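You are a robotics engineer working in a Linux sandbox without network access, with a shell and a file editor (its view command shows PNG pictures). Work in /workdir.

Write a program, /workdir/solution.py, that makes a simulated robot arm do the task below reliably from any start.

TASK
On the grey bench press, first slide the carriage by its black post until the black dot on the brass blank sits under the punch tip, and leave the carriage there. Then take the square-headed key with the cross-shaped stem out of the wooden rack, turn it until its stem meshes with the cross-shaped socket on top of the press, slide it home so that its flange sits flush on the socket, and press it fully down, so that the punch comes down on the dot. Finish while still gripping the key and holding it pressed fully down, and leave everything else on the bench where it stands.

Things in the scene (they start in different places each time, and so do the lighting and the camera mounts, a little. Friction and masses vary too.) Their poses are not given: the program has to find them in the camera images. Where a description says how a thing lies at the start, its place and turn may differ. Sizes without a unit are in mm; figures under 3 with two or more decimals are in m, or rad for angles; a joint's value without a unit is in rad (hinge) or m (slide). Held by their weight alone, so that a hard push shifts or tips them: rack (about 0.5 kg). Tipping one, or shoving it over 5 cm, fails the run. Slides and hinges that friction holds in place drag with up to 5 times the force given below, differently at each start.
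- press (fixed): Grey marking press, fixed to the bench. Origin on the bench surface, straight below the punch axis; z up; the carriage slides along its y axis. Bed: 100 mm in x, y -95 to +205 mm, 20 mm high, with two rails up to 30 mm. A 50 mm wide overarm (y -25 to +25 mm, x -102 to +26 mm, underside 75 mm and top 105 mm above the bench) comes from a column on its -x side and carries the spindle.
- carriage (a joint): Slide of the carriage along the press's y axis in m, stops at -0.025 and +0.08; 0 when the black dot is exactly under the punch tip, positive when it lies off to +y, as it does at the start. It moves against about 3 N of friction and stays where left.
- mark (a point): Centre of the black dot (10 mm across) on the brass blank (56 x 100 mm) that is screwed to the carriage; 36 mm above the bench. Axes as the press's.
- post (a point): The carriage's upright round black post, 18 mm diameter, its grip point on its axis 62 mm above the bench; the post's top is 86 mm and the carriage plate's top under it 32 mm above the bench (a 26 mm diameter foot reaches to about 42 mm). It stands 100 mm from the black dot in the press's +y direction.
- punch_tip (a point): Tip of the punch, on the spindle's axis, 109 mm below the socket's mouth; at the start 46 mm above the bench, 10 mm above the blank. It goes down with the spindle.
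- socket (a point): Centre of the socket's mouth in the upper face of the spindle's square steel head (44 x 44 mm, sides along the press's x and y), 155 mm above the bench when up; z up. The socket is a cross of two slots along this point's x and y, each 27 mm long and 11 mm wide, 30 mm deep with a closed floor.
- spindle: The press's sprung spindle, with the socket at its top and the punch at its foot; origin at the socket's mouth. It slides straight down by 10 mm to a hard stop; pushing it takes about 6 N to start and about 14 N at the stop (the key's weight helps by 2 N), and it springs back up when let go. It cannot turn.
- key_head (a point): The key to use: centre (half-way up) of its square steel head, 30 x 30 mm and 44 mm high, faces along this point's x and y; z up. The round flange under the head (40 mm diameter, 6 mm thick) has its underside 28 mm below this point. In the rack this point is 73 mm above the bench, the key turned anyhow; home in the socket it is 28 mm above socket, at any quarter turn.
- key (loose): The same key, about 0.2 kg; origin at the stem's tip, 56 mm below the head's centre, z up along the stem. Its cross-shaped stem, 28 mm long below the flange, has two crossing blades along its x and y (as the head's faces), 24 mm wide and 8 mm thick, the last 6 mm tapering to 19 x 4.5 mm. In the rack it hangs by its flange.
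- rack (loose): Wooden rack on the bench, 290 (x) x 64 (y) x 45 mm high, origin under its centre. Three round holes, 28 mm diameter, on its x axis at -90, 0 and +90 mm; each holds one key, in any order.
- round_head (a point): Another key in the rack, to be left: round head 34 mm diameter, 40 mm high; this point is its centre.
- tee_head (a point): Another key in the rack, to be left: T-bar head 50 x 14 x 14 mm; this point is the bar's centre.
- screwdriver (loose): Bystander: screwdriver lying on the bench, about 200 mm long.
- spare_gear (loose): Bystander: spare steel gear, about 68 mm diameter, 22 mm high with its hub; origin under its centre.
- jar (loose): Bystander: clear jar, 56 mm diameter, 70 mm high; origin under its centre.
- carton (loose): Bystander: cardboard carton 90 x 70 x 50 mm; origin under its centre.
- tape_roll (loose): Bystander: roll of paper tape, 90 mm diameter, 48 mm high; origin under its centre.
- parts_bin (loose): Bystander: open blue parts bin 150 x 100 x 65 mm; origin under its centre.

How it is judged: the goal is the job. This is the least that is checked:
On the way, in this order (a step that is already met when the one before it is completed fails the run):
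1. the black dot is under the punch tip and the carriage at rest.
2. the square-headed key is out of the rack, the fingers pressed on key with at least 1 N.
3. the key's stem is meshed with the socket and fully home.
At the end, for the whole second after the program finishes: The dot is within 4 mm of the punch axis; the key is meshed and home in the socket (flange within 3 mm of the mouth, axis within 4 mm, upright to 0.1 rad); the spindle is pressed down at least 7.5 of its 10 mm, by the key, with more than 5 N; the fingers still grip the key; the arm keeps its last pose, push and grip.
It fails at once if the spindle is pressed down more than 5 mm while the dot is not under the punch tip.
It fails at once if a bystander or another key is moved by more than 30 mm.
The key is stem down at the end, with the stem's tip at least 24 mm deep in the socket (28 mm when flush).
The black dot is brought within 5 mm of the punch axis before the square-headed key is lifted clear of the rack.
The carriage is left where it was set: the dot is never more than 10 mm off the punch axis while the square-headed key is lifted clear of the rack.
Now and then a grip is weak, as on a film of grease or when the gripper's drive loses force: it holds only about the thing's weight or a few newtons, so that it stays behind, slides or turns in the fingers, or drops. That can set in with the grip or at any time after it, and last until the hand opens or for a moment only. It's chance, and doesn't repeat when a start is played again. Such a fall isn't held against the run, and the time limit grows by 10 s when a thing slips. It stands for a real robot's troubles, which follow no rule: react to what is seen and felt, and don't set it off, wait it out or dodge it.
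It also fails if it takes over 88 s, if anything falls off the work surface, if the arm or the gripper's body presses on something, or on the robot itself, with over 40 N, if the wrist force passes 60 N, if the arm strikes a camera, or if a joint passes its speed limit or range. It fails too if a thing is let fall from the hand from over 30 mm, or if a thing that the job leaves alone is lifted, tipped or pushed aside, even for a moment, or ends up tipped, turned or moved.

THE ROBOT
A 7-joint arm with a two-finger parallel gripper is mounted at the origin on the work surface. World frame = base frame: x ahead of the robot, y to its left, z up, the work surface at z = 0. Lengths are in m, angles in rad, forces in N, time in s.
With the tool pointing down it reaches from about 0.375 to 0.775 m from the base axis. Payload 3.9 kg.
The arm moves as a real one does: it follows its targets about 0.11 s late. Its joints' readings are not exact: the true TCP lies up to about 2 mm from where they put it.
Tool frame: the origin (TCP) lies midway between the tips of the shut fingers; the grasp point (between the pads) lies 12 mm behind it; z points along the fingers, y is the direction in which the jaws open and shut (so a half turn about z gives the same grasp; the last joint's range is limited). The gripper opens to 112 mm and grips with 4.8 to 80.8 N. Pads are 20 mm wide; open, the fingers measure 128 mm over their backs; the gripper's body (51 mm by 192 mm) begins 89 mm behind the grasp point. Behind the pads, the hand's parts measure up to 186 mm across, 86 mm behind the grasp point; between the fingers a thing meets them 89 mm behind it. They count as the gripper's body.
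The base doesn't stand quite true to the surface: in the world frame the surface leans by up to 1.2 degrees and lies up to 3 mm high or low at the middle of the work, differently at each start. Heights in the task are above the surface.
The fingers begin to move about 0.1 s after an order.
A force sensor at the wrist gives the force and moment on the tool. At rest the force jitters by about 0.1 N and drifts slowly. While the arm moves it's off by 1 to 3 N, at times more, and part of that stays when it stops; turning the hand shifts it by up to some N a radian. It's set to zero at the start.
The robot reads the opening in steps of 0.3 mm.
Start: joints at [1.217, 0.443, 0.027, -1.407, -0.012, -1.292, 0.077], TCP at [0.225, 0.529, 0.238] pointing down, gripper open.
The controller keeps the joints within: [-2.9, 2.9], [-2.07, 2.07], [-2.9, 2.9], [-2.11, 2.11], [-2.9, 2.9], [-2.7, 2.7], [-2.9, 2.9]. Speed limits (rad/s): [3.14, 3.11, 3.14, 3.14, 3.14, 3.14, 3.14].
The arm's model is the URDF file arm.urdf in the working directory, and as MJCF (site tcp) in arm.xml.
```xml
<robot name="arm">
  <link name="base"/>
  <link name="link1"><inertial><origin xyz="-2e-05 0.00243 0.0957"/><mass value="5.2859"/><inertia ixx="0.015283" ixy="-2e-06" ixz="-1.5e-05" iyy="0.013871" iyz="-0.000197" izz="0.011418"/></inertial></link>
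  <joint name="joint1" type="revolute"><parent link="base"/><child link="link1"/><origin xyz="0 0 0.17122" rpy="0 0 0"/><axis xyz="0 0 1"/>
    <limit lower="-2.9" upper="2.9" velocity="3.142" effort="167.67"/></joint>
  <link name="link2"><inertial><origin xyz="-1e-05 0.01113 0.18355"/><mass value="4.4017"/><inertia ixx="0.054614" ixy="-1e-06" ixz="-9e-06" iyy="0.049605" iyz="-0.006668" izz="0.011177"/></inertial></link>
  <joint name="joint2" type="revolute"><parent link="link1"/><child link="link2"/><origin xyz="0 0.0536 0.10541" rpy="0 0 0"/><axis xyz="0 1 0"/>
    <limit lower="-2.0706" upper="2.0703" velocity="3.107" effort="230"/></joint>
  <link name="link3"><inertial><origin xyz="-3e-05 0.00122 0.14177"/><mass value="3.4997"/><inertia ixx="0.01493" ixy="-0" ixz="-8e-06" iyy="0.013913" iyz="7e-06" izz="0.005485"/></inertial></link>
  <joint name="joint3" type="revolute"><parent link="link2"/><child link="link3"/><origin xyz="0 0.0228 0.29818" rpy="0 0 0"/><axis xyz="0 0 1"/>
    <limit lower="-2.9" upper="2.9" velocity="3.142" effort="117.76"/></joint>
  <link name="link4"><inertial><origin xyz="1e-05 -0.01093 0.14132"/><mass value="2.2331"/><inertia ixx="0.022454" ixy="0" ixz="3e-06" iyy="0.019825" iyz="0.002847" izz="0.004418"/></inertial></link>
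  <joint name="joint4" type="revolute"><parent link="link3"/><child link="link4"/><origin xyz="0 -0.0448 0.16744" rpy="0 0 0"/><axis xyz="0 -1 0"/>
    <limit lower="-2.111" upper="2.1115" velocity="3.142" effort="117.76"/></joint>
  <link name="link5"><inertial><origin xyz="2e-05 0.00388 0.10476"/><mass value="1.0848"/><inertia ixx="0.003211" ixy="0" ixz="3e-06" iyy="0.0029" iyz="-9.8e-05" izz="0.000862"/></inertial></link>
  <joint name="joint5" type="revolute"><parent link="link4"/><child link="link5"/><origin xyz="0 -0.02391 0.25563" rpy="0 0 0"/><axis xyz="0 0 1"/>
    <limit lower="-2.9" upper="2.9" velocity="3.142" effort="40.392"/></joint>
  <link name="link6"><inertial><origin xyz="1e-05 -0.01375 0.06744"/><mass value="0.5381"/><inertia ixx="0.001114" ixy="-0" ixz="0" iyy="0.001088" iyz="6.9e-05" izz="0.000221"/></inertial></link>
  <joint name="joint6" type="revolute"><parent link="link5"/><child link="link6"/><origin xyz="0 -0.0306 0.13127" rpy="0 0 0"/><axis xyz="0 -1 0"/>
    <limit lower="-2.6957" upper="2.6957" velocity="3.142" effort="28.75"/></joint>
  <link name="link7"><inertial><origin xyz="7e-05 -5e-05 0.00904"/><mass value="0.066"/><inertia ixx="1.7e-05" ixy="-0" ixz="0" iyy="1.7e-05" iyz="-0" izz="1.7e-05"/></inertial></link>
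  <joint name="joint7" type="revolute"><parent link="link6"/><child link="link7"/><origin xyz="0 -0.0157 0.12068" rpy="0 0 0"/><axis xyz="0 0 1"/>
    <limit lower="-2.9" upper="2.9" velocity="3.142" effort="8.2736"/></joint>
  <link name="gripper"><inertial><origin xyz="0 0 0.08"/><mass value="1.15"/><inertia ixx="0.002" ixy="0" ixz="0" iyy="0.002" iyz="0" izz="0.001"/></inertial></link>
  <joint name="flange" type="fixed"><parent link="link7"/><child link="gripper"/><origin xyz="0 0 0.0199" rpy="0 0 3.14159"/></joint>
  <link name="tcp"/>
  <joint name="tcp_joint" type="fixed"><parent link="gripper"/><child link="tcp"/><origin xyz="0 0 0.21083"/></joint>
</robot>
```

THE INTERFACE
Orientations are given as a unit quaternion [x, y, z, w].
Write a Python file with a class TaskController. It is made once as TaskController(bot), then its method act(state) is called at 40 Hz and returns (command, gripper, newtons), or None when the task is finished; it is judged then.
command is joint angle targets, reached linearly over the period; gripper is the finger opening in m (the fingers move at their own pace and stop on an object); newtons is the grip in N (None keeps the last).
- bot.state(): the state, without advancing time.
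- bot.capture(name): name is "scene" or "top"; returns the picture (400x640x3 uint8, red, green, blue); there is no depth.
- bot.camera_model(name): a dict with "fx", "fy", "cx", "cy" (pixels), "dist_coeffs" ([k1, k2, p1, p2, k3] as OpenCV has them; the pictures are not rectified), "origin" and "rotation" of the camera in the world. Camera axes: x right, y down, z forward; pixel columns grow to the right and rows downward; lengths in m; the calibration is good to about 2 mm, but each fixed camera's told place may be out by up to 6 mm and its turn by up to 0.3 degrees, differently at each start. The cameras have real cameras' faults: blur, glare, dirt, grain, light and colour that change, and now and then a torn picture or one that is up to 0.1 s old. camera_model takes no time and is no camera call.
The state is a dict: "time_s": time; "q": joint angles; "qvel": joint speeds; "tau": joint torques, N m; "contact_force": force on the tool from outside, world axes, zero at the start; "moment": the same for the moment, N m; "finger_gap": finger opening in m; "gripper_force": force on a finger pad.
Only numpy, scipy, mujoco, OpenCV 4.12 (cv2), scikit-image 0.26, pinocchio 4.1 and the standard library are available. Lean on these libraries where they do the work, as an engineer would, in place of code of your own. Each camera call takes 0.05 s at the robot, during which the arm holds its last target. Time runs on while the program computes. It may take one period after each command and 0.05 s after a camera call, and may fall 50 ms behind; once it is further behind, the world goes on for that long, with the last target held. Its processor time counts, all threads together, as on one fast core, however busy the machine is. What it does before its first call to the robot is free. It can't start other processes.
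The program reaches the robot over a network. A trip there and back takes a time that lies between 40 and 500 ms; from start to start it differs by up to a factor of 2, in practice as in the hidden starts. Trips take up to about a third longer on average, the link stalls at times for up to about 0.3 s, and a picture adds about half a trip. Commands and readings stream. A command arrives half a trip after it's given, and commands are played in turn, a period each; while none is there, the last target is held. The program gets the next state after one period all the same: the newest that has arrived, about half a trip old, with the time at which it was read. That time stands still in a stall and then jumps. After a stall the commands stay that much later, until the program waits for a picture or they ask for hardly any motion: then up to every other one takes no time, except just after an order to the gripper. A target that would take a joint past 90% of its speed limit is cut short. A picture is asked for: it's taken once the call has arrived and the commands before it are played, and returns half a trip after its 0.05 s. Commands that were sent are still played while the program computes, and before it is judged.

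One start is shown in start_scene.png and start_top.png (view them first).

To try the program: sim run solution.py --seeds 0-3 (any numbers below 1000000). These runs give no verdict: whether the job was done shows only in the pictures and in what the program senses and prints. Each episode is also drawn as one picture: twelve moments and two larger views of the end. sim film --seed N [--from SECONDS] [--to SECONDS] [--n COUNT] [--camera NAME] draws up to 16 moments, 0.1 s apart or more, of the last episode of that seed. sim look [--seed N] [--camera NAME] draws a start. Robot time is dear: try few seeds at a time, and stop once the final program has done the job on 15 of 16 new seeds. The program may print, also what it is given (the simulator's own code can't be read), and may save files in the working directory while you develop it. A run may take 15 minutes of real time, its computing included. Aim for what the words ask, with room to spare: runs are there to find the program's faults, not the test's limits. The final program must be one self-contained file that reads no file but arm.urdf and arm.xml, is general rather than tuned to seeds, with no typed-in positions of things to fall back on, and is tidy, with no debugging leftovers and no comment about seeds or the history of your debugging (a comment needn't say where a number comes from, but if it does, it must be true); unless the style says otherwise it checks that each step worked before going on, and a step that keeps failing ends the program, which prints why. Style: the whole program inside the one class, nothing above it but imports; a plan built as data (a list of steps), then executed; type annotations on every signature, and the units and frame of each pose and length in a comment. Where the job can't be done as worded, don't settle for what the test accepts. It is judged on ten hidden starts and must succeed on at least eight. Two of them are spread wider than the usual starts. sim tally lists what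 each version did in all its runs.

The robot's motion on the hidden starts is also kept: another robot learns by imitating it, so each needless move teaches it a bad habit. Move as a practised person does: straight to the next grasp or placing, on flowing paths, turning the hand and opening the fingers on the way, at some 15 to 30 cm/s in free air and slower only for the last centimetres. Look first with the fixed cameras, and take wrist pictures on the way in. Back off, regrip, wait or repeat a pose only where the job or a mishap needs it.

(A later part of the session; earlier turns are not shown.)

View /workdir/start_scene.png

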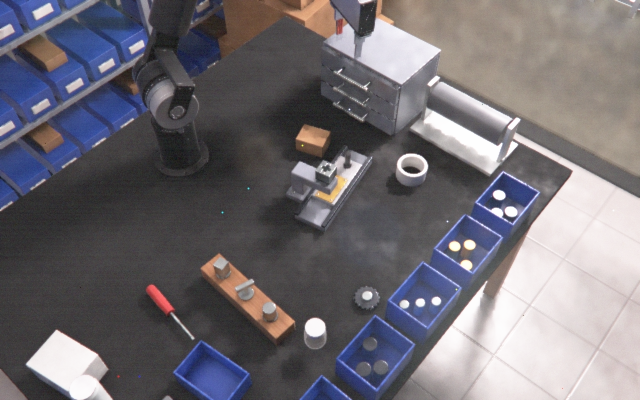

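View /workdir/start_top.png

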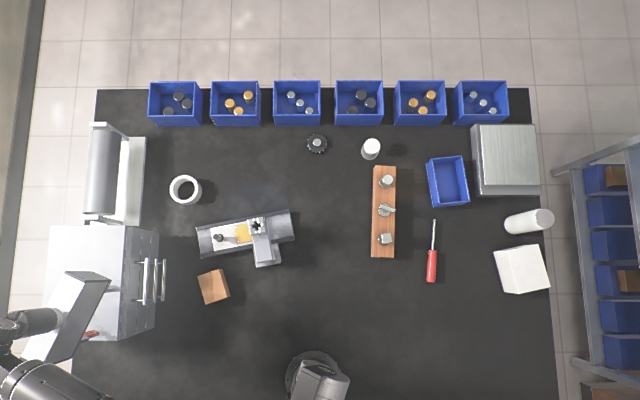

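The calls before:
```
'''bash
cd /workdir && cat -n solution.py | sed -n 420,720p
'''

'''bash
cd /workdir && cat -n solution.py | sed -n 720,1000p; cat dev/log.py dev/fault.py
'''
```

```text
   420	        return self.state["finger_gap"] < self.HEAD_WIDTH - 0.006
   421	
   422	    def close_on(self, width: float, force: float) -> Generator[None, None, bool]:
   423	        """Closes with a force (N) on a thing of this width (m), moving the hand over if one finger stops first."""
   424	        across, seen_open = self.goal_rot[:, 1], False
   425	        self.opening, self.grip = 0.0, force
   426	        gaps: deque[float] = deque(maxlen=8)
   427	        for _ in range(int(4 / self.PERIOD)):
   428	            yield
   429	            gap = self.state["finger_gap"]
   430	            seen_open = seen_open or gap > width + 0.004
   431	            if not seen_open or gap > width + 0.022:
   432	                self.unloaded = np.mean(list(self.forces)[-4:], axis=0)
   433	                continue
   434	            gaps.append(gap)
   435	            if gap < width - 0.004:
   436	                return False
   437	            if self.holding(width) and len(gaps) > 2 and gaps[-3] - gap < 0.0005:
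   438	                self.goal = self.goal + across * ((self.tcp - self.goal) @ across)
   439	                return True
   440	            push = (self.forces[-1] - self.unloaded) @ across
   441	            if len(gaps) == gaps.maxlen and np.ptp(gaps) < 0.0005 and abs(push) > 2.0:
   442	                shift = (self.tcp - self.goal) @ across + np.sign(push) * (gap - width) / 2
   443	                self.goal = self.goal + across * np.clip(shift, -0.0004, 0.0004)
   444	        return False
   445	
   446	    def let_go(self, width: float) -> Generator:
   447	        """Opens the fingers wide enough for a thing of this width (m), and stops leaning on what they held."""
   448	        leaning, self.opening = self.state["gripper_force"] > 0, width + self.ROOM
   449	        if leaning:
   450	            yield from self.pause(0.1)
   451	            for self.goal, self.preload in zip(np.linspace(self.goal, self.tcp, 6), np.linspace(self.preload, 0, 6)):
   452	                yield
   453	        elif self.state["finger_gap"] < width - 0.004:
   454	            yield from self.pause(0.35)
   455	
   456	    def note_grasp(self, tip: np.ndarray, axis: np.ndarray) -> None:
   457	        """Records the key in the hand from its tip (m) and axis in the world; the jaws centre and square it."""
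   458	        self.tip = (tip - self.tcp) @ self.tcp_rot * [1, 0, 1]
   459	        axis = axis @ self.tcp_rot * [1, 0, 1]
   460	        axis /= np.linalg.norm(axis)
   461	        self.key_rot = np.column_stack([[0, 1, 0], np.cross(axis, [0, 1, 0]), axis])
   462	
   463	    def feel_down(self) -> Generator[None, None, float]:
   464	        """Lowers the key, giving way sideways; returns the depth (m) at which it came to rest on something.
   465	
   466	        The readings come late, so the target may lead the deepest point known to be free only by
   467	        as much as the sprung spindle can take up. Until the mouth, the force sensor's zero is tracked.
   468	        """
   469	        up = self.frame(self.scene, "press")[0][:, 2]
   470	        start, free = self.depth(commanded=True), -np.inf
   471	        speed, blocked = 0.0, 0.0
   472	        if not self.misses:
   473	            self.unloaded = np.mean(self.forces, axis=0)
   474	        for _ in range(int(12 / self.PERIOD)):
   475	            depth, load = self.depth(), self.load()
   476	            if load[2] < self.TOUCH:
   477	                free, blocked = max(free, depth), 0.0
   478	                if depth < -0.003 and not self.misses and (self.forces[-1] - self.unloaded) @ up < self.TOUCH:
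   479	                    self.unloaded = self.unloaded + 0.2 * (self.forces[-1] - self.unloaded)
   480	            else:
   481	                blocked += self.PERIOD
   482	            lead = self.STROKE + 0.003 if free > 0.006 else 0.007
   483	            room = max(max(free, start) + lead - self.depth(commanded=True), 0.0)
   484	            patience = 0.05 if free > self.STEM - 0.006 else 0.5 + self.lag() * self.PERIOD
   485	            if self.key_lost() or free > self.STEM + 0.012 or (blocked > patience and room < 0.0002):
   486	                break
   487	            if depth > -0.003 and not self.stale:
   488	                self.yield_to(load * [1, 1, 0], 2.0)
   489	            speed = min(speed + 0.2 * self.PERIOD, self.FEEL_SPEED, room / 0.1)
   490	            self.goal = self.goal - up * speed * self.PERIOD
   491	            yield
   492	        return free if np.isfinite(free) else start
   493	
   494	    def rise(self, height: float) -> Generator:
   495	        """Backs off along the spindle by a height (m), and waits until the load is felt to be gone."""
   496	        up = self.frame(self.scene, "press")[0][:, 2]
   497	        self.preload = self.friction_lag(height * up)
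   498	        yield from self.move([self.goal + height * up], speed=self.NEAR_SPEED)
   499	        for _ in range(int(1.5 / self.PERIOD)):
   500	            if self.load()[2] < self.TOUCH:
   501	                break
   502	            self.goal = self.goal + 0.005 * self.PERIOD * up
   503	            yield
   504	
   505	    def stem_is_captive(self) -> Generator[None, None, bool]:
   506	        """Whether the socket's walls stop a small sideways move."""
   507	        centre = self.goal
   508	        yield from self.move([centre + 0.0045 * self.goal_rot[:, 1]], speed=self.FEEL_SPEED)
   509	        yield from self.pause(1.0)
   510	        captive = np.linalg.norm(self.load()[:2]) > 5.0
   511	        yield from self.move([centre], speed=self.FEEL_SPEED)
   512	        return captive
   513	
   514	    def regrip_in_socket(self) -> Generator:
   515	        """Lets the key settle home in the socket and takes a fresh grip on it."""
   516	        up = self.frame(self.scene, "press")[0][:, 2]
   517	        tip = self.tcp + self.tcp_rot @ self.tip + up * (self.depth() - self.STEM)
   518	        if self.load()[2] > self.TOUCH:
   519	            yield from self.rise(self.depth(commanded=True) - self.depth() + self.STROKE)
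   520	        yield from self.let_go(self.HEAD_WIDTH)
   521	        yield from self.grip_seated_key([], tip)
   522	
   523	    def grip_seated_key(self, via: list[np.ndarray], tip: np.ndarray) -> Generator:
   524	        """Grips the key that stands in the socket with its tip (m, world) as given, coming by some waypoints."""
   525	        rot, _ = self.frame(self.scene, "press")
   526	        up = rot[:, 2]
   527	        yield from self.move(via + [tip + self.TIP_TO_TCP * up], self.nearest(rot, self.DOWN, 4))
   528	        if not (yield from self.close_on(self.HEAD_WIDTH, self.FIRM_GRIP)):
   529	            raise self.Setback("the key is not in the socket", None)
   530	        self.note_grasp(tip, up)
   531	        self.seat = self.depth()
   532	
   533	    def recover_key(self, why: str) -> Generator:
   534	        """Looks for the key in the rack, in the socket and on the bench, and sends the plan back to fetch it."""
   535	        yield from self.withdraw()
   536	        self.find_key()
   537	        fits = {body: self.agreement(self.scene[None], body, self.CAMERAS)[0] for body in ("square", "seated")}
   538	        fits["fallen"] = self.find_fallen_key()
   539	        where = max(fits, key=fits.get)
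   540	        if fits[where] < 0.27:
   541	            raise self.Setback(f"{why}, and is not to be seen in the rack, in the socket or on the open bench", None)
   542	        self.fallen = where == "fallen"
   543	        if where != "seated":
   544	            raise self.Setback(f"{why}; it is {'on the bench' if self.fallen else 'in the rack'}", "reach key")
   545	        tip = self.place(self.scene, "press", self.SOCKET - self.STEM * self.UP)
   546	        yield from self.grip_seated_key([tip + 0.13 * self.UP], tip)
   547	        raise self.Setback(f"{why}; it is in the socket", "press key")
   548	
   549	    def reach_fallen_key(self) -> Generator:
   550	        """Comes at the lying key from over its head, so that the hand can later stand it up and still point down."""
   551	        rot, head = self.frame(self.scene, "fallen")
   552	        pads = head + rot @ [0.003, 0.0, 0.007]
   553	        for slant in np.radians([40, 30, 20, 10]):
   554	            slanted = rot @ Rotation.from_rotvec([0, slant - self.LYING_PITCH, 0]).as_matrix()
   555	            tools = slanted @ self.turn([np.pi / 2, -np.pi / 2]) @ self.DOWN
   556	            grasp = pads - 0.012 * slanted[:, 2]
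   557	            before = grasp + 0.1 * slanted[:, 2]
   558	            route = [np.append(before[:2], self.goal[2]), before, grasp]
   559	            costs = [self.effort(route, tool) for tool in tools] if self.has_room(grasp, tools[0]) else [np.inf]
   560	            if np.isfinite(min(costs)):
   561	                break
   562	        else:
   563	            raise self.Setback("there is no room to pick up the fallen key", None)
   564	        self.unloaded, self.opening = self.forces[-1], self.HEAD_WIDTH + 0.018
   565	        yield from self.move(route, tools[np.argmin(costs)], stop=lambda: np.linalg.norm(self.load()) > 15.0)
   566	        if np.linalg.norm(self.goal - grasp) > 0.003:
   567	            yield from self.move([before], speed=self.NEAR_SPEED)
   568	            raise self.Setback("something is in the way of the fallen key", None)
   569	
   570	    def has_room(self, position: np.ndarray, rot: np.ndarray) -> bool:
   571	        """Whether the open hand at a TCP pose (m, world) keeps clear of the press, the rack and other things."""
   572	        points = np.vstack([list(itertools.product(*np.linspace(box[::2], box[1::2], 12).T)) for box in self.SWEPT])
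   573	        points = position + points / 1000 @ rot.T
   574	        for body, boxes in (("press", self.BOXES["press"] + self.SCREENS["press"]),
   575	                            ("rack", self.BOXES["rack"] + [(-115, 115, -25, 25, 45, 95)])):
   576	            axes, origin = self.frame(self.scene, body)
   577	            local, limits = 1000 * (points - origin) @ axes, np.reshape(boxes, (-1, 1, 3, 2))
   578	            if ((local > limits[..., 0] - 3) & (local < limits[..., 1] + 3)).all(2).any():
   579	                return False
   580	        low = points[points[:, 2] < 0.075]
   581	        taken = np.ones(len(low), bool)  # a thing fills a point only if neither camera saw bare bench through it
   582	        for name, view in self.first_views.items():
   583	            grid, colours, _ = self.plan_view(name, 0.0, 0.01, first=True)
   584	            bench = np.percentile(colours[np.linalg.norm(grid - position[:2], axis=-1) < 0.12], 35, axis=0)
   585	            taken &= (self.sample(view["picture"], self.project(name, self.scene, low)) - bench).max(1) > 45
   586	        return taken.mean() < 0.03
   587	
   588	    def withdraw(self) -> Generator:
   589	        """Takes the open hand out of the cameras' way, and looks with both."""
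   590	        position, rot = self.lookout
   591	        yield from self.let_go(self.HEAD_WIDTH)
   592	        yield from self.move([np.append(self.goal[:2], max(self.goal[2], position[2])), position], rot)
   593	        for name in self.CAMERAS:
   594	            self.look(name)
   595	        yield
   596	
   597	    # ------------------------------------------------------------------ motion
   598	
   599	    def forward(self, q: np.ndarray) -> tuple[np.ndarray, np.ndarray]:
   600	        """The TCP's position (m) and axes in the world at joint angles q (rad)."""
   601	        self.data.qpos[:] = q
   602	        mujoco.mj_kinematics(self.model, self.data)
   603	        return self.data.site_xpos[0].copy(), self.data.site_xmat[0].reshape(3, 3).copy()
   604	
   605	    def inverse(self, q: np.ndarray, position: np.ndarray, rot: np.ndarray) -> np.ndarray:
   606	        """Joint angles (rad) one period on from q toward a TCP pose (m, world).
   607	
   608	        The third joint is held, so the elbow stays up. Near the base, where the elbow meets its
   609	        limit, the position is kept and the hand leans a little.
   610	        """
   611	        used, jacobian, weight = [0, 1, 3, 4, 5, 6], np.zeros((6, 7)), np.array([1, 1, 1, 0.02, 0.02, 0.02])
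   612	        low, high = np.clip(q + [[-0.06], [0.06]], *(0.99 * self.model.jnt_range.T))[:, used]
   613	        q = q.copy()
   614	        for _ in range(2):
   615	            reached, reached_rot = self.forward(q)
   616	            mujoco.mj_comPos(self.model, self.data)
   617	            mujoco.mj_jacSite(self.model, self.data, jacobian[:3], jacobian[3:], 0)
   618	            error = np.append(position - reached, Rotation.from_matrix(rot @ reached_rot.T).as_rotvec())
   619	            q[used] += lsq_linear(weight[:, None] * jacobian[:, used], weight * error, (low - q[used], high - q[used]), "bvls").x
   620	        return q
   621	
   622	    def effort(self, waypoints: Sequence[np.ndarray], rot: np.ndarray) -> float:
   623	        """Joint travel (rad) of a move by waypoints (m, world) to rot; infinite if the arm could not follow it."""
   624	        q, travel = self.q, 0.0
   625	        for point, turned in zip(*self.trajectory(waypoints, rot, self.FREE_SPEED, self.STRAIGHT)):
   626	            q, last = self.inverse(q, point, turned), q
   627	            travel += np.linalg.norm(q - last)
   628	            if np.abs(q - last).max() > 2.0 * self.PERIOD or np.linalg.norm(self.forward(q)[0] - point) > 0.001:
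   629	                return np.inf
   630	        return travel if np.abs(self.forward(q)[1] - rot).max() < 0.01 else np.inf
   631	
   632	    def nearest(self, rot: np.ndarray, tool: np.ndarray, symmetry: int) -> np.ndarray:
   633	        """Of the tool orientations that a body's symmetry about its z allows, the one nearest the present."""
   634	        options = rot @ self.turn(np.arange(symmetry) * 2 * np.pi / symmetry) @ tool
   635	        return options[np.einsum("nij,ij->n", options, self.goal_rot).argmax()]
   636	
   637	    def move(self, waypoints: Sequence[np.ndarray], rot: Optional[np.ndarray] = None, speed: float = FREE_SPEED,
   638	             straight: float = STRAIGHT, stop: Optional[Callable[[], bool]] = None) -> Generator:
   639	        """Follows the waypoints (m, world), turning the hand to rot on the way; brakes once stop() is true."""
   640	        points, rots = self.trajectory(waypoints, self.goal_rot if rot is None else rot, speed, straight)
   641	        last = len(points) - 1
   642	        turn = Slerp(np.arange(last + 1), Rotation.from_matrix(rots))
   643	        clock, pace = 0.0, 1.0
   644	        while clock < last and pace > 0:
   645	            if pace < 1 or (stop and stop()):
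   646	                pace = max(pace - 0.07, 0.0)
   647	            clock = min(clock + pace, last)
   648	            self.goal = np.array([np.interp(clock, turn.times, axis) for axis in points.T])
   649	            self.goal_rot = turn(clock).as_matrix()
   650	            self.preload = 0.9 * self.preload  # in free air the arm's own controller takes up the friction
   651	            yield
   652	
   653	    def trajectory(self, waypoints: Sequence[np.ndarray], rot: np.ndarray, speed: float,
   654	                   straight: float) -> tuple[np.ndarray, np.ndarray]:
   655	        """TCP positions (m, world) and axes, one a period, along the waypoints with their corners rounded.
   656	
   657	        For `straight` m at both ends the hand keeps its line, moves slowly and does not turn.
   658	        """
   659	        corners = [self.goal]
   660	        for point in waypoints:
   661	            if np.linalg.norm(point - corners[-1]) > 1e-5:
   662	                corners.append(point)
   663	        if len(corners) == 1:
   664	            return np.array([self.goal] * 2), np.array([self.goal_rot] * 2)
   665	        path = [corners[0][None]]
   666	        u = np.linspace(0, 1, 20)[1:, None]
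   667	        for before, corner, after in zip(corners, corners[1:], corners[2:]):
   668	            ends = []
   669	            for other in (before, after):
   670	                length = np.linalg.norm(other - corner)
   671	                outer = other is corners[0] or other is corners[-1]
   672	                cut = min(max(length - straight, 0.6 * length) if outer else 0.49 * length, 0.09)
   673	                ends.append(corner + (other - corner) * cut / length)
   674	            path += [ends[0][None], (1 - u) ** 2 * ends[0] + 2 * u * (1 - u) * corner + u * u * ends[1]]
   675	        path = np.vstack(path + [corners[-1][None]])
   676	        marks = np.append(0, np.cumsum(np.linalg.norm(np.diff(path, axis=0), axis=1)))
   677	        total = marks[-1]
   678	        turn = Slerp([0, 1], Rotation.from_matrix([self.goal_rot, rot]))
   679	        margin = min(straight, total / 4)
   680	        speed = min(speed, self.TURN_SPEED * (total - 2 * margin) / (1.5 * np.linalg.norm(turn.rotvecs) + 1e-9))
   681	
   682	        # Speed limits along the path: bends, the slow ends, and what acceleration allows between them.
   683	        s = np.linspace(0, total, 200)
   684	        points = np.column_stack([np.interp(s, marks, axis) for axis in path.T])
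   685	        bend = cv2.GaussianBlur(np.gradient(np.gradient(points, s, axis=0), s, axis=0), (1, 9), 0)
   686	        limit = np.minimum(speed, np.sqrt(self.ACCELERATION / (np.linalg.norm(bend, axis=1) + 1e-9)))
   687	        limit[np.minimum(s, total - s) < 0.6 * margin] = min(speed, self.NEAR_SPEED)
   688	        limit[[0, -1]] = 0
   689	        limit = np.sqrt((limit ** 2 + 2 * self.ACCELERATION * np.abs(s[:, None] - s)).min(1))
   690	        times = np.append(0, np.cumsum(2 * np.diff(s) / (limit[1:] + limit[:-1])))
   691	        run = np.interp(np.arange(-4, times[-1] / self.PERIOD + 5) * self.PERIOD, times, s)
   692	        run = np.convolve(run, np.ones(5) / 5, "valid")
   693	        share = np.clip((run - margin) / (total - 2 * margin), 0, 1)
   694	        return (np.column_stack([np.interp(run, marks, axis) for axis in path.T]),
   695	                turn(share * share * (3 - 2 * share)).as_matrix())
   696	
   697	    def pause(self, seconds: float) -> Generator:
   698	        for _ in range(round(seconds / self.PERIOD)):
   699	            yield
   700	
   701	    # ------------------------------------------------------------------ geometry
   702	
   703	    @staticmethod
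   704	    def turn(yaw: Any) -> np.ndarray:
   705	        return Rotation.from_rotvec(np.multiply.outer(yaw, [0.0, 0.0, 1.0])).as_matrix()
   706	
   707	    @staticmethod
   708	    def outline(corners: Any, z: float) -> np.ndarray:
   709	        """A level polygon (mm) at height z (mm), cut into short segments: (n, 2 ends, 3), in m."""
   710	        corners = np.asarray(corners, float)
   711	        segments = []
   712	        for a, b in zip(corners, np.roll(corners, -1, axis=0)):
   713	            cuts = np.linspace(a, b, max(1, round(np.linalg.norm(b - a) / 13)) + 1)
   714	            segments += [[[*p, z], [*q, z]] for p, q in zip(cuts, cuts[1:])]
   715	        return np.array(segments) / 1000
   716	
   717	    def build_outlines(self) -> dict[str, np.ndarray]:
   718	        """The edges of each body's upper faces, in its own frame."""
   719	        def disc(y: float, radius: float, z: float, sides: int) -> np.ndarray:
   720	            corners = self.turn(np.arange(sides) * 2 * np.pi / sides)[:, :2, 0]
```

```text
   720	            corners = self.turn(np.arange(sides) * 2 * np.pi / sides)[:, :2, 0]
   721	            return self.outline(corners * radius / np.cos(np.pi / sides) ** (2 / 3) + [0, y], z)
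   722	
   723	        parts = {body: [self.outline([(x0, y0), (x1, y0), (x1, y1), (x0, y1)], z) for x0, x1, y0, y1, _, z in boxes]
   724	                 for body, boxes in self.BOXES.items()}
   725	        # The rails' inner edges merge with the carriage's, so they are left out.
   726	        parts["press"] = [part[~np.isclose(np.abs(part[:, :, 0]), 0.038).all(1)] for part in parts["press"]]
   727	        slot = np.array([(5, -5), (12.5, -5), (12.5, 5)])
   728	        parts["press"].append(self.outline(np.vstack([slot @ self.turn(k * np.pi / 2)[:2, :2].T for k in range(4)]), 155))
   729	        parts["carriage"] += [disc(0, 5, 36, 4), disc(100, 9, 86, 8)]
   730	        parts["round"] = [disc(0, 17, 91, 8)]
   731	        return {body: np.vstack(part) for body, part in parts.items()}
   732	
   733	    def frame(self, scene: np.ndarray, body: str) -> tuple[np.ndarray, np.ndarray]:
   734	        """A body's axes and origin (m) in the world, for one scene vector or a stack of them."""
   735	        entries = {"press": self.PRESS, "carriage": self.PRESS, "seated": self.PRESS, "fallen": self.FALLEN}
   736	        x, y, yaw = scene[..., entries.get(body, self.RACK)].T
   737	        height, slope_x, slope_y = scene[..., self.BENCH].T
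   738	        rot = Rotation.from_rotvec(np.stack([slope_y, -slope_x, 0 * x], -1)).as_matrix() @ self.turn(yaw)
   739	        origin = np.stack([x, y, height + slope_x * (x - self.MID_REACH) + slope_y * y], -1)
   740	        if body == "carriage":
   741	            origin = origin + rot[..., 1] * scene[..., [self.SLIDE]]
   742	        elif body == "fallen":
   743	            origin = origin + rot[..., 2] * self.LYING_HEIGHT
   744	            rot = rot @ Rotation.from_rotvec([0, self.LYING_PITCH, 0]).as_matrix()
   745	        elif body in ("square", "round", "tee"):
   746	            origin = origin + rot[..., 0] * scene[..., self.KEY[:1]] + rot[..., 1] * scene[..., self.KEY[1:2]]
   747	            rot = rot @ self.turn(scene[..., self.KEY[2]])
   748	        return rot, origin
   749	
   750	    def place(self, scene: np.ndarray, body: str, points: np.ndarray) -> np.ndarray:
   751	        """A point or points (m, body frame) in the world."""
   752	        rot, origin = self.frame(scene, body)
   753	        return points @ np.swapaxes(rot, -1, -2) + (origin if points.ndim == 1 else origin[..., None, :])
   754	
   755	    def project(self, name: str, scene: np.ndarray, points: np.ndarray) -> np.ndarray:
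   756	        """Pixels at which a camera, corrected as in the scene vector, sees points (m, world)."""
   757	        camera, error = self.cameras[name], scene[self.CAMERA_ERROR[name]]
   758	        rot = (Rotation.from_quat(camera["rotation"]) * Rotation.from_rotvec(error[3:])).as_matrix()
   759	        local = (points - camera["origin"] - error[:3]) @ rot
   760	        u, v = local[..., 0] / local[..., 2], local[..., 1] / local[..., 2]
   761	        k1, k2, p1, p2, k3 = camera["dist_coeffs"]
   762	        r2 = u * u + v * v
   763	        radial = 1 + r2 * (k1 + r2 * (k2 + r2 * k3))
   764	        return np.stack([camera["fx"] * (u * radial + 2 * p1 * u * v + p2 * (r2 + 2 * u * u)) + camera["cx"],
   765	                         camera["fy"] * (v * radial + 2 * p2 * u * v + p1 * (r2 + 2 * v * v)) + camera["cy"]], -1)
   766	
   767	    def visible(self, name: str, scene: np.ndarray, body: str) -> np.ndarray:
   768	        """Which of a body's outline segments a camera sees clearly."""
   769	        segments, eye = self.outlines[body], self.cameras[name]["origin"]
   770	        if body == "rack":  # an edge above a side seen at a glancing angle is confused with that side's foot
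   771	            rot, origin = self.frame(scene, body)
   772	            eye, along = (eye - origin) @ rot, segments[:, 1] - segments[:, 0]
   773	            facing = np.cross(eye - segments[:, 0], along)[:, 2] / np.linalg.norm(along, axis=1) / eye[2]
   774	            return (facing < 0.02) | (facing > 0.3)
   775	        if body in self.SCREENS:
   776	            return self.in_sight(name, scene, self.place(scene, body, segments.mean(1)))
   777	        return np.ones(len(segments), bool)
   778	
   779	    def in_sight(self, name: str, scene: np.ndarray, points: np.ndarray) -> np.ndarray:
   780	        """Which points (m, world) neither the press nor the hand hides from a camera."""
   781	        points = points + 0.0005 * self.UP
   782	        solids = [(*self.frame(scene, body), self.BOXES[body] + screens) for body, screens in self.SCREENS.items()]
   783	        clear = np.ones(len(points), bool)
   784	        for rot, origin, boxes in solids + [(self.tcp_rot, self.tcp, self.HAND)]:
   785	            limits = (np.reshape(boxes, (-1, 1, 3, 2)) + [[-2, 2], [-2, 2], [0, 0]]) / 1000
   786	            cuts = (limits - ((points - origin) @ rot)[..., None]) / ((self.cameras[name]["origin"] - points) @ rot)[..., None]
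   787	            clear &= (np.maximum(cuts.min(3).max(2), 0) >= cuts.max(3).min(2)).all(0)
   788	        return clear
   789	
   790	    # ------------------------------------------------------------------ vision
   791	
   792	    def look(self, name: str, keep: bool = False) -> None:
   793	        """Takes a picture; with keep, it is averaged with the earlier ones of the unchanged scene."""
   794	        self.pictures[name] = self.pictures[name] * keep + [self.bot.capture(name)]
   795	        self.goals.extend([self.goal] * len(self.goals))  # by now every command has been played
   796	        picture = cv2.GaussianBlur(np.mean(self.pictures[name], axis=0, dtype=np.float32), (0, 0), 0.6)
   797	        slopes = [cv2.Sobel(picture, cv2.CV_32F, *order, scale=1 / 8) for order in ((1, 0), (0, 1))]
   798	        grain = float(np.median(np.linalg.norm(slopes[1][::4, ::4], axis=-1)))
   799	        self.views[name] = {"picture": picture, "slopes": slopes, "grain": grain}
   800	
   801	    @staticmethod
   802	    def sample(picture: np.ndarray, pixels: np.ndarray) -> np.ndarray:
   803	        values = cv2.remap(picture, pixels.reshape(len(pixels), -1, 2).astype(np.float32), None, cv2.INTER_LINEAR)
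   804	        return values.reshape(pixels.shape[:-1] + picture.shape[2:])
   805	
   806	    @staticmethod
   807	    def warmth(colours: np.ndarray) -> np.ndarray:
   808	        """High for wood and brass, near zero for steel and the bench."""
   809	        return (colours[..., 0] - colours[..., 2]) / (colours.sum(-1) + 100)
   810	
   811	    def contrast(self, name: str, scene: np.ndarray, ends: np.ndarray) -> np.ndarray:
   812	        """How well segments (..., 2 ends, 3; m, world) lie on edges in a picture: 0 for not at all, up to 1."""
   813	        a, b = np.moveaxis(self.project(name, scene, ends), -2, 0)
   814	        along = ((b - a) / np.linalg.norm(b - a, axis=-1, keepdims=True)).astype(np.float32)
   815	        view = self.views[name]
   816	        gx, gy = (self.sample(s, 0.7 * a + 0.3 * b) + self.sample(s, 0.3 * a + 0.7 * b) for s in view["slopes"])
   817	        across = np.linalg.norm(gx * along[..., 1:] - gy * along[..., :1], axis=-1)
   818	        lengthwise = np.linalg.norm(gx * along[..., :1] + gy * along[..., 1:], axis=-1)
   819	        return (across - lengthwise) / (across + lengthwise + 40 + 4 * view["grain"])
   820	
   821	    def agreement(self, trials: np.ndarray, body: str, names: Sequence[str], cull: bool = True) -> np.ndarray:
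   822	        """The mean contrast along a body's outline for each of a stack of scene vectors."""
   823	        ends = self.place(trials, body, self.outlines[body].reshape(-1, 3)).reshape(len(trials), -1, 2, 3)
   824	        middle = trials[len(trials) // 2]
   825	        return np.mean([self.contrast(name, middle, ends[:, self.visible(name, middle, body) | (not cull)]).mean(1)
   826	                        for name in names], axis=0)
   827	
   828	    @staticmethod
   829	    def vary(scene: np.ndarray, entries: Sequence[int], offsets: Sequence[np.ndarray]) -> np.ndarray:
   830	        """Copies of a scene vector with every combination of offsets added to the given entries."""
   831	        steps = np.array(list(itertools.product(*offsets)))
   832	        trials = np.tile(scene, (len(steps), 1))
   833	        trials[:, entries] += steps
   834	        return trials
   835	
   836	    def plan_view(self, name: str, z: float, cell: float, first: bool = False) -> tuple[np.ndarray, np.ndarray, np.ndarray]:
   837	        """The newest or the first picture, mapped onto the level plane at z (m).
   838	
   839	        Returns the cells' x and y (m, world), their colours, and whether they are about within reach.
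   840	        """
   841	        grid = np.stack(np.meshgrid(np.arange(0.1, 0.95, cell), np.arange(-0.7, 0.7, cell), [z], indexing="ij"), -1)[:, :, 0]
   842	        picture = (self.first_views if first else self.views)[name]["picture"]
   843	        colours = self.sample(picture, self.project(name, self.scene if self.first_views else 0 * self.scene, grid))
   844	        return grid[..., :2], colours, np.abs(np.linalg.norm(grid[..., :2], axis=-1) - self.MID_REACH) < 0.27
   845	
   846	    def correlate(self, image: np.ndarray, shape: Callable[[np.ndarray], np.ndarray], half: int, cell: float,
   847	                  yaws: np.ndarray) -> np.ndarray:
   848	        """A plan view's correlation with a shape at each yaw; the shape is a function of (|x|, |y|) in m."""
   849	        side = np.arange(-half, half + 1) * cell
   850	        spots = np.stack(np.meshgrid(side, side, indexing="ij"), -1)
   851	        padded = np.pad(image, half, mode="edge")
   852	        templates = (shape(np.abs(spots @ self.turn(yaw)[:2, :2])).astype(np.float32) for yaw in yaws)
   853	        return np.array([cv2.matchTemplate(padded, template, cv2.TM_CCOEFF_NORMED) for template in templates])
   854	
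   855	    def find_press(self, guesses: dict[str, np.ndarray]) -> None:
   856	        """Puts each camera's own idea of the press's pose in its guess: dark crosses, tested by the outline."""
   857	        def cross(p: np.ndarray) -> np.ndarray:
   858	            return np.clip(np.maximum(p.max(-1) - 0.0135, p.min(-1) - 0.0055) / 0.004, -0.5, 0.5)
   859	
   860	        cell, slack, crosses = 0.0028, 6, {}
   861	        for name in self.CAMERAS:
   862	            grid, colours, near = self.plan_view(name, self.SOCKET[2], cell)
   863	            grey = colours.mean(-1)
   864	            spread = np.sqrt(np.maximum(cv2.blur(grey * grey, (13, 13)) - cv2.blur(grey, (13, 13)) ** 2, 0))
   865	            fit = self.correlate(grey, cross, 6, cell, np.radians(np.arange(0, 90, 15))).max(0)
   866	            crosses[name] = fit * spread / (spread + 4) * near
   867	        both = sum(cv2.dilate(fit, np.ones((slack + 1, slack + 1))) for fit in crosses.values())
   868	        yaws, best = np.radians(np.arange(-180, 180, 2)), -np.inf
   869	        for _ in range(5):
   870	            i, j = np.unravel_index(both.argmax(), both.shape)
   871	            both[max(0, i - 2 * slack):i + 2 * slack, max(0, j - 2 * slack):j + 2 * slack] = 0
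   872	            window = np.s_[max(0, i - slack):i + slack + 1, max(0, j - slack):j + slack + 1]
   873	            trials = {}
   874	            for name in self.CAMERAS:
   875	                x, y = grid[window].reshape(-1, 2)[crosses[name][window].argmax()]
   876	                trials[name] = self.vary(np.zeros(len(self.PRIOR)), self.PRESS, ([x], [y], yaws))
   877	            score = sum(self.agreement(trials[name], "press", [name], cull=False) for name in self.CAMERAS)
   878	            if score.max() > best:
   879	                best = score.max()
   880	                guesses.update({name: trials[name][score.argmax()] for name in self.CAMERAS})
   881	        for name in self.CAMERAS:
   882	            trials = self.vary(guesses[name], self.PRESS, np.outer([0.0015, 0.0015, 0.012], range(-2, 3)))
   883	            guesses[name] = trials[self.agreement(trials, "press", [name]).argmax()]
   884	
   885	    def find_rack(self, guesses: dict[str, np.ndarray]) -> None:
   886	        """Puts each camera's own idea of the rack's pose in its guess: a wood-coloured bar, then its outline."""
   887	        def bar(p: np.ndarray) -> np.ndarray:
   888	            return (p[..., 0] < 0.145) & (p[..., 1] < 0.032)
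   889	
   890	        cell, yaws, wood = 0.007, np.radians(np.arange(-90, 90, 5)), 0
   891	        for name in self.CAMERAS:
   892	            grid, colours, near = self.plan_view(name, 0.045, cell)
   893	            wood = wood + np.clip(self.warmth(colours), 0, 0.15)
   894	        wood[::2] += 0.002  # keeps the correlation defined where there is no colour at all
   895	        fit = self.correlate(wood, bar, 24, cell, yaws) * near
   896	        k, i, j = np.unravel_index(fit.argmax(), fit.shape)
   897	        for name in self.CAMERAS:
   898	            guesses[name][self.RACK] = *grid[i, j], yaws[k]
   899	            for offsets in ([np.arange(-6, 7) * 0.003] * 2 + [np.arange(-3, 4) * 0.02],
   900	                            np.outer([0.0007, 0.0007, 0.004], range(-2, 3))):
   901	                trials = self.vary(guesses[name], self.RACK, offsets)
   902	                guesses[name] = trials[self.agreement(trials, "rack", [name]).argmax()]
   903	
   904	    def find_carriage(self, names: Sequence[str]) -> float:
   905	        """The dot's offset from the punch, m along the press's y: from the brass's colour, then the outline."""
   906	        spots = np.array(list(itertools.product(np.linspace(-0.023, 0.023, 7), np.arange(-0.08, 0.135, 0.001), [0.036])))
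   907	        points = self.place(self.scene, "press", spots)
   908	        offsets, score = np.arange(-0.025, 0.081, 0.001), 0
   909	        for name in names:
   910	            clear = self.in_sight(name, self.scene, points)
   911	            if clear.any():
   912	                colours = self.sample(self.views[name]["picture"], self.project(name, self.scene, points[clear]))
   913	                warmth = self.warmth(colours)
   914	                steel, brass = np.percentile(warmth, [20, 85])
   915	                evidence = np.clip(warmth, steel, (steel + 2 * brass) / 3) - (2 * steel + brass) / 3
   916	                score = score + (np.abs(spots[clear, 1] - offsets[:, None]) < 0.05) @ evidence
   917	        nearby = offsets[np.argmax(score)] + np.arange(-16, 17) * 0.00025
   918	        trials = self.vary(self.scene, [self.SLIDE], [nearby - self.scene[self.SLIDE]])
   919	        score = self.agreement(trials, "carriage", names)
   920	        return float(nearby[cv2.GaussianBlur(score, (1, 0), 0, sigmaY=3).argmax()])
   921	
   922	    def find_key(self) -> float:
   923	        """Puts the square-headed key in the scene vector; returns its lead over the next likeliest hole."""
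   924	        play = np.arange(-2, 3) * 0.001
   925	        turns = {"square": np.arange(-45, 45, 5), "round": np.arange(0, 45, 15), "tee": np.arange(0, 180, 6)}
   926	        self.scene[self.KEY] = 0
   927	        scores, poses = {}, {}
   928	        for hole, head in itertools.product(self.HOLES, turns):
   929	            trials = self.vary(self.scene, self.KEY, (hole + play, play, np.radians(turns[head])))
   930	            score = self.agreement(trials, head, self.CAMERAS)
   931	            scores[hole, head], poses[hole, head] = score.max(), trials[score.argmax()]
   932	        total = {hole: max(sum(scores[pair] for pair in zip(order, turns))
   933	                           for order in itertools.permutations(self.HOLES) if order[0] == hole) for hole in self.HOLES}
   934	        best, second = sorted(self.HOLES, key=total.get, reverse=True)[:2]
   935	        self.scene = poses[best, "square"]
   936	        return float(total[best] - total[second])
   937	
   938	    def find_fallen_key(self) -> float:
   939	        """Puts the likeliest lying key in the scene vector, where the bench has brightened; returns how well it fits."""
   940	        changes = []
   941	        for name in self.CAMERAS:
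   942	            grid, colours, near = self.plan_view(name, 0.025, 0.004)
   943	            change = (colours - self.plan_view(name, 0.025, 0.004, first=True)[1]).mean(-1)
   944	            changes.append(np.clip(cv2.GaussianBlur(change, (0, 0), 1) - cv2.GaussianBlur(change, (0, 0), 15), 0, 40))
   945	        rot, origin = self.frame(self.scene, "press")
   946	        on_press = (np.abs((grid - origin[:2]) @ rot[:2, :2] - [0, 0.055]) < [0.055, 0.155]).all(-1)
   947	        change = cv2.GaussianBlur(np.minimum(*changes) * (near & ~on_press), (0, 0), 4)
   948	        self.scene[self.FALLEN] = 0
   949	        found = []
   950	        for _ in range(2):
   951	            peak = grid.reshape(-1, 2)[change.argmax()]
   952	            change[np.linalg.norm(grid - peak, axis=-1) < 0.05] = 0
   953	            shifts, best = np.arange(-7, 8) * 0.0035, self.scene
   954	            for offsets in ((peak[0] + shifts, peak[1] + shifts, np.radians(np.arange(-180, 180, 10))),
   955	                            np.outer([0.0006, 0.0006, 0.02], range(-5, 6))):
   956	                trials = self.vary(best, self.FALLEN, offsets)
   957	                score = self.agreement(trials, "fallen", self.CAMERAS)
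   958	                best = trials[score.argmax()]
   959	            found.append((float(score.max()), best))
   960	        fit, self.scene = max(found, key=lambda pair: pair[0])
   961	        return fit
   962	
   963	    def measure(self, name: str, scene: np.ndarray, body: str) -> Edges:
   964	        """Finds the picture's edge within two pixels of each visible outline segment."""
   965	        segments = self.outlines[body][self.visible(name, scene, body)]
   966	        ends = self.project(name, scene, self.place(scene, body, segments.reshape(-1, 3))).reshape(-1, 2, 2)
   967	        along = ends[:, 1] - ends[:, 0]
   968	        normals = along[:, ::-1] * [1, -1] / np.linalg.norm(along, axis=1, keepdims=True)
   969	        shifts = np.linspace(-2, 2, 17)
   970	        spots = (ends[:, None, None, 0] + along[:, None, None] * np.linspace(0.15, 0.85, 4)[:, None]
   971	                 + normals[:, None, None] * shifts[:, None, None])
   972	        view = self.views[name]
   973	        gx, gy = (self.sample(slope, spots).mean(2) for slope in view["slopes"])
   974	        strength = np.linalg.norm(gx * normals[:, None, :1] + gy * normals[:, None, 1:], axis=-1)
   975	        peak = (strength * np.exp(-(shifts / 2.5) ** 2)).argmax(1)
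   976	        strength = strength * (np.abs(shifts - shifts[peak][:, None]) < 1.1)
   977	        top = strength.max(1)
   978	        weight = np.maximum(strength - 0.7 * top[:, None], 1e-9)
   979	        shift = weight @ shifts / weight.sum(1)
   980	        sharp = (np.abs(shift) < 1.5) & (top > 2 * view["grain"])
   981	        return self.Edges(name, body, segments.mean(1)[sharp], (ends.mean(1) + normals * shift[:, None])[sharp],
   982	                          normals[sharp], 0.4 + (3 + view["grain"]) / top[sharp])
   983	
   984	    def adjust(self, edges: Sequence[Edges]) -> None:
   985	        """Fits the whole scene vector to the edges; outliers count less, and the priors count in full."""
   986	        def residuals(scene: np.ndarray) -> np.ndarray:
   987	            misfit = np.concatenate([
   988	                ((self.project(e.camera, scene, self.place(scene, e.body, e.points)) - e.pixels) * e.normals).sum(1) / e.spread
   989	                for e in edges])
   990	            return np.append(np.sign(misfit) * np.sqrt(2 * np.log1p(misfit ** 2 / 2)), scene / self.PRIOR)
   991	
   992	        fit = least_squares(residuals, self.scene, x_scale="jac", method="lm", ftol=1e-3, xtol=1e-5)
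   993	        self.scene, self.covariance = fit.x, np.linalg.inv(fit.jac.T @ fit.jac)
import sys; sys.path.insert(0,'/workdir')
import numpy as np, pickle, time
import solution; np.set_printoptions(suppress=True,linewidth=200)
class TaskController(solution.TaskController):
    def __init__(s,bot):
        super().__init__(bot); s.log=[]; s.imgs=[]; s.tag=''
        def wrap(st):
            def run():
                s.tag=st.name.replace(' ','_'); yield from st.run()
            return st._replace(run=run)
        s.plan=[wrap(p) for p in s.plan]; s.id=time.time_ns()
    def look(s,name,keep=False):
        super().look(name,keep); s.imgs.append((s.tag,name,s.pictures[name][-1],s.tcp,s.tcp_rot,s.scene.copy()))
    def find_carriage(s,names):
        r=super().find_carriage(names); print('  carriage',names,round(r*1e3,2)); return r
    def dump(s):
        pickle.dump(dict(log=s.log,x=s.scene,cam=s.cameras,imgs=s.imgs),open('/workdir/data/x_%d.pkl'%s.id,'wb'))
    def act(s,st):
        tag=s.tag; r=super().act(st)
        if tag!=s.tag and tag=='survey': s.x0=s.scene.copy(); print('  id',s.id,np.round(s.scene[15:]*1e3,1))
        if tag!=s.tag and tag=='grip_post': print('  touch',np.round((s.scene-s.x0)[15:17]*1e3,1))
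        s.log.append(dict(st,p=s.goal.copy(),pm=s.tcp,Rm=s.tcp_rot,tag=s.tag,qc=s.q.copy(),tip=s.tip.copy(),un=s.unloaded.copy()))
        if tag!=s.tag and tag=='insert_key':
            L=[l for l in s.log if l['tag']==tag]; R=s.frame(s.scene,'press')[0]
            F=np.array([(l['contact_force']-s.unloaded)@R for l in L[12:]])
            print('  insert: %.1fs maxlat'%(L[-1]['time_s']-L[0]['time_s']),np.round(abs(F).max(0),1),'shift',np.round((s.tcp-L[0]['p'])@R*1e3,1)[:2])
        if r is None:
            R=s.frame(s.scene,'press')[0]; out=[]
            for t in dict.fromkeys(l['tag'] for l in s.log):
                L=[l for l in s.log if l['tag']==t]; out.append('%s %.1fs %.0fN'%(t,len(L)/40,max(np.linalg.norm(l['contact_force']) for l in L)))
            print('  '+' | '.join(out),'lag',s.lag())
            s.look('top');s.look('scene'); x=s.scene.copy(); d=[]
            for n in s.CAMERAS:
                tr=s.vary(x,s.RACK,np.outer([.0005,.0005,.003],range(-8,9))); d.append(np.round((tr[s.agreement(tr,'rack',[n]).argmax()]-x)[s.RACK]*1e3,1))
            print('  rack moved',d,'carriage',round(solution.TaskController.find_carriage(s,s.CAMERAS)*1e3,1)); s.dump()
        return r
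import sys; sys.path.insert(0,'/workdir/dev')
import numpy as np, log, json
class TaskController(log.TaskController):
    def __init__(s,bot):
        super().__init__(bot); s.F=json.load(open('/workdir/dev/fault.json')); s.n={}; s.done=set()
    def once(s,k):
        if k in s.F and k not in s.done: s.done.add(k); return True
    def act(s,st):
        tag=s.tag; r=super().act(st)
        if r is None: return r
        q,g,f=r; s.n[s.tag]=n=s.n.get(s.tag,0)+1
        if s.tag=='reach_post' and False: pass
        if s.tag=='slide_carriage' and 'post' in s.F and s.F['post'][0]<=n<s.F['post'][1]: g=.021
        if s.tag=='carry_key' and 'drop' in s.F and s.F['drop'][0]<=n<s.F['drop'][1]: g=s.F['drop'][2]
        return q,g,f
    def survey(s):
        yield from super().survey()
        if s.once('bias'):
            b=np.array(s.F['bias'])/1e3
            s.scene[15:17]+=b; s.scene[19:21]+=b; s.scene[0:2]+=b; s.scene[6:8]+=b
    def note_grasp(s,tip,rot):
        super().note_grasp(tip,rot)
        if 'tip' in s.F and s.tag=='grip_key': s.tip=s.tip+np.array(s.F['tip'])/1e3
```

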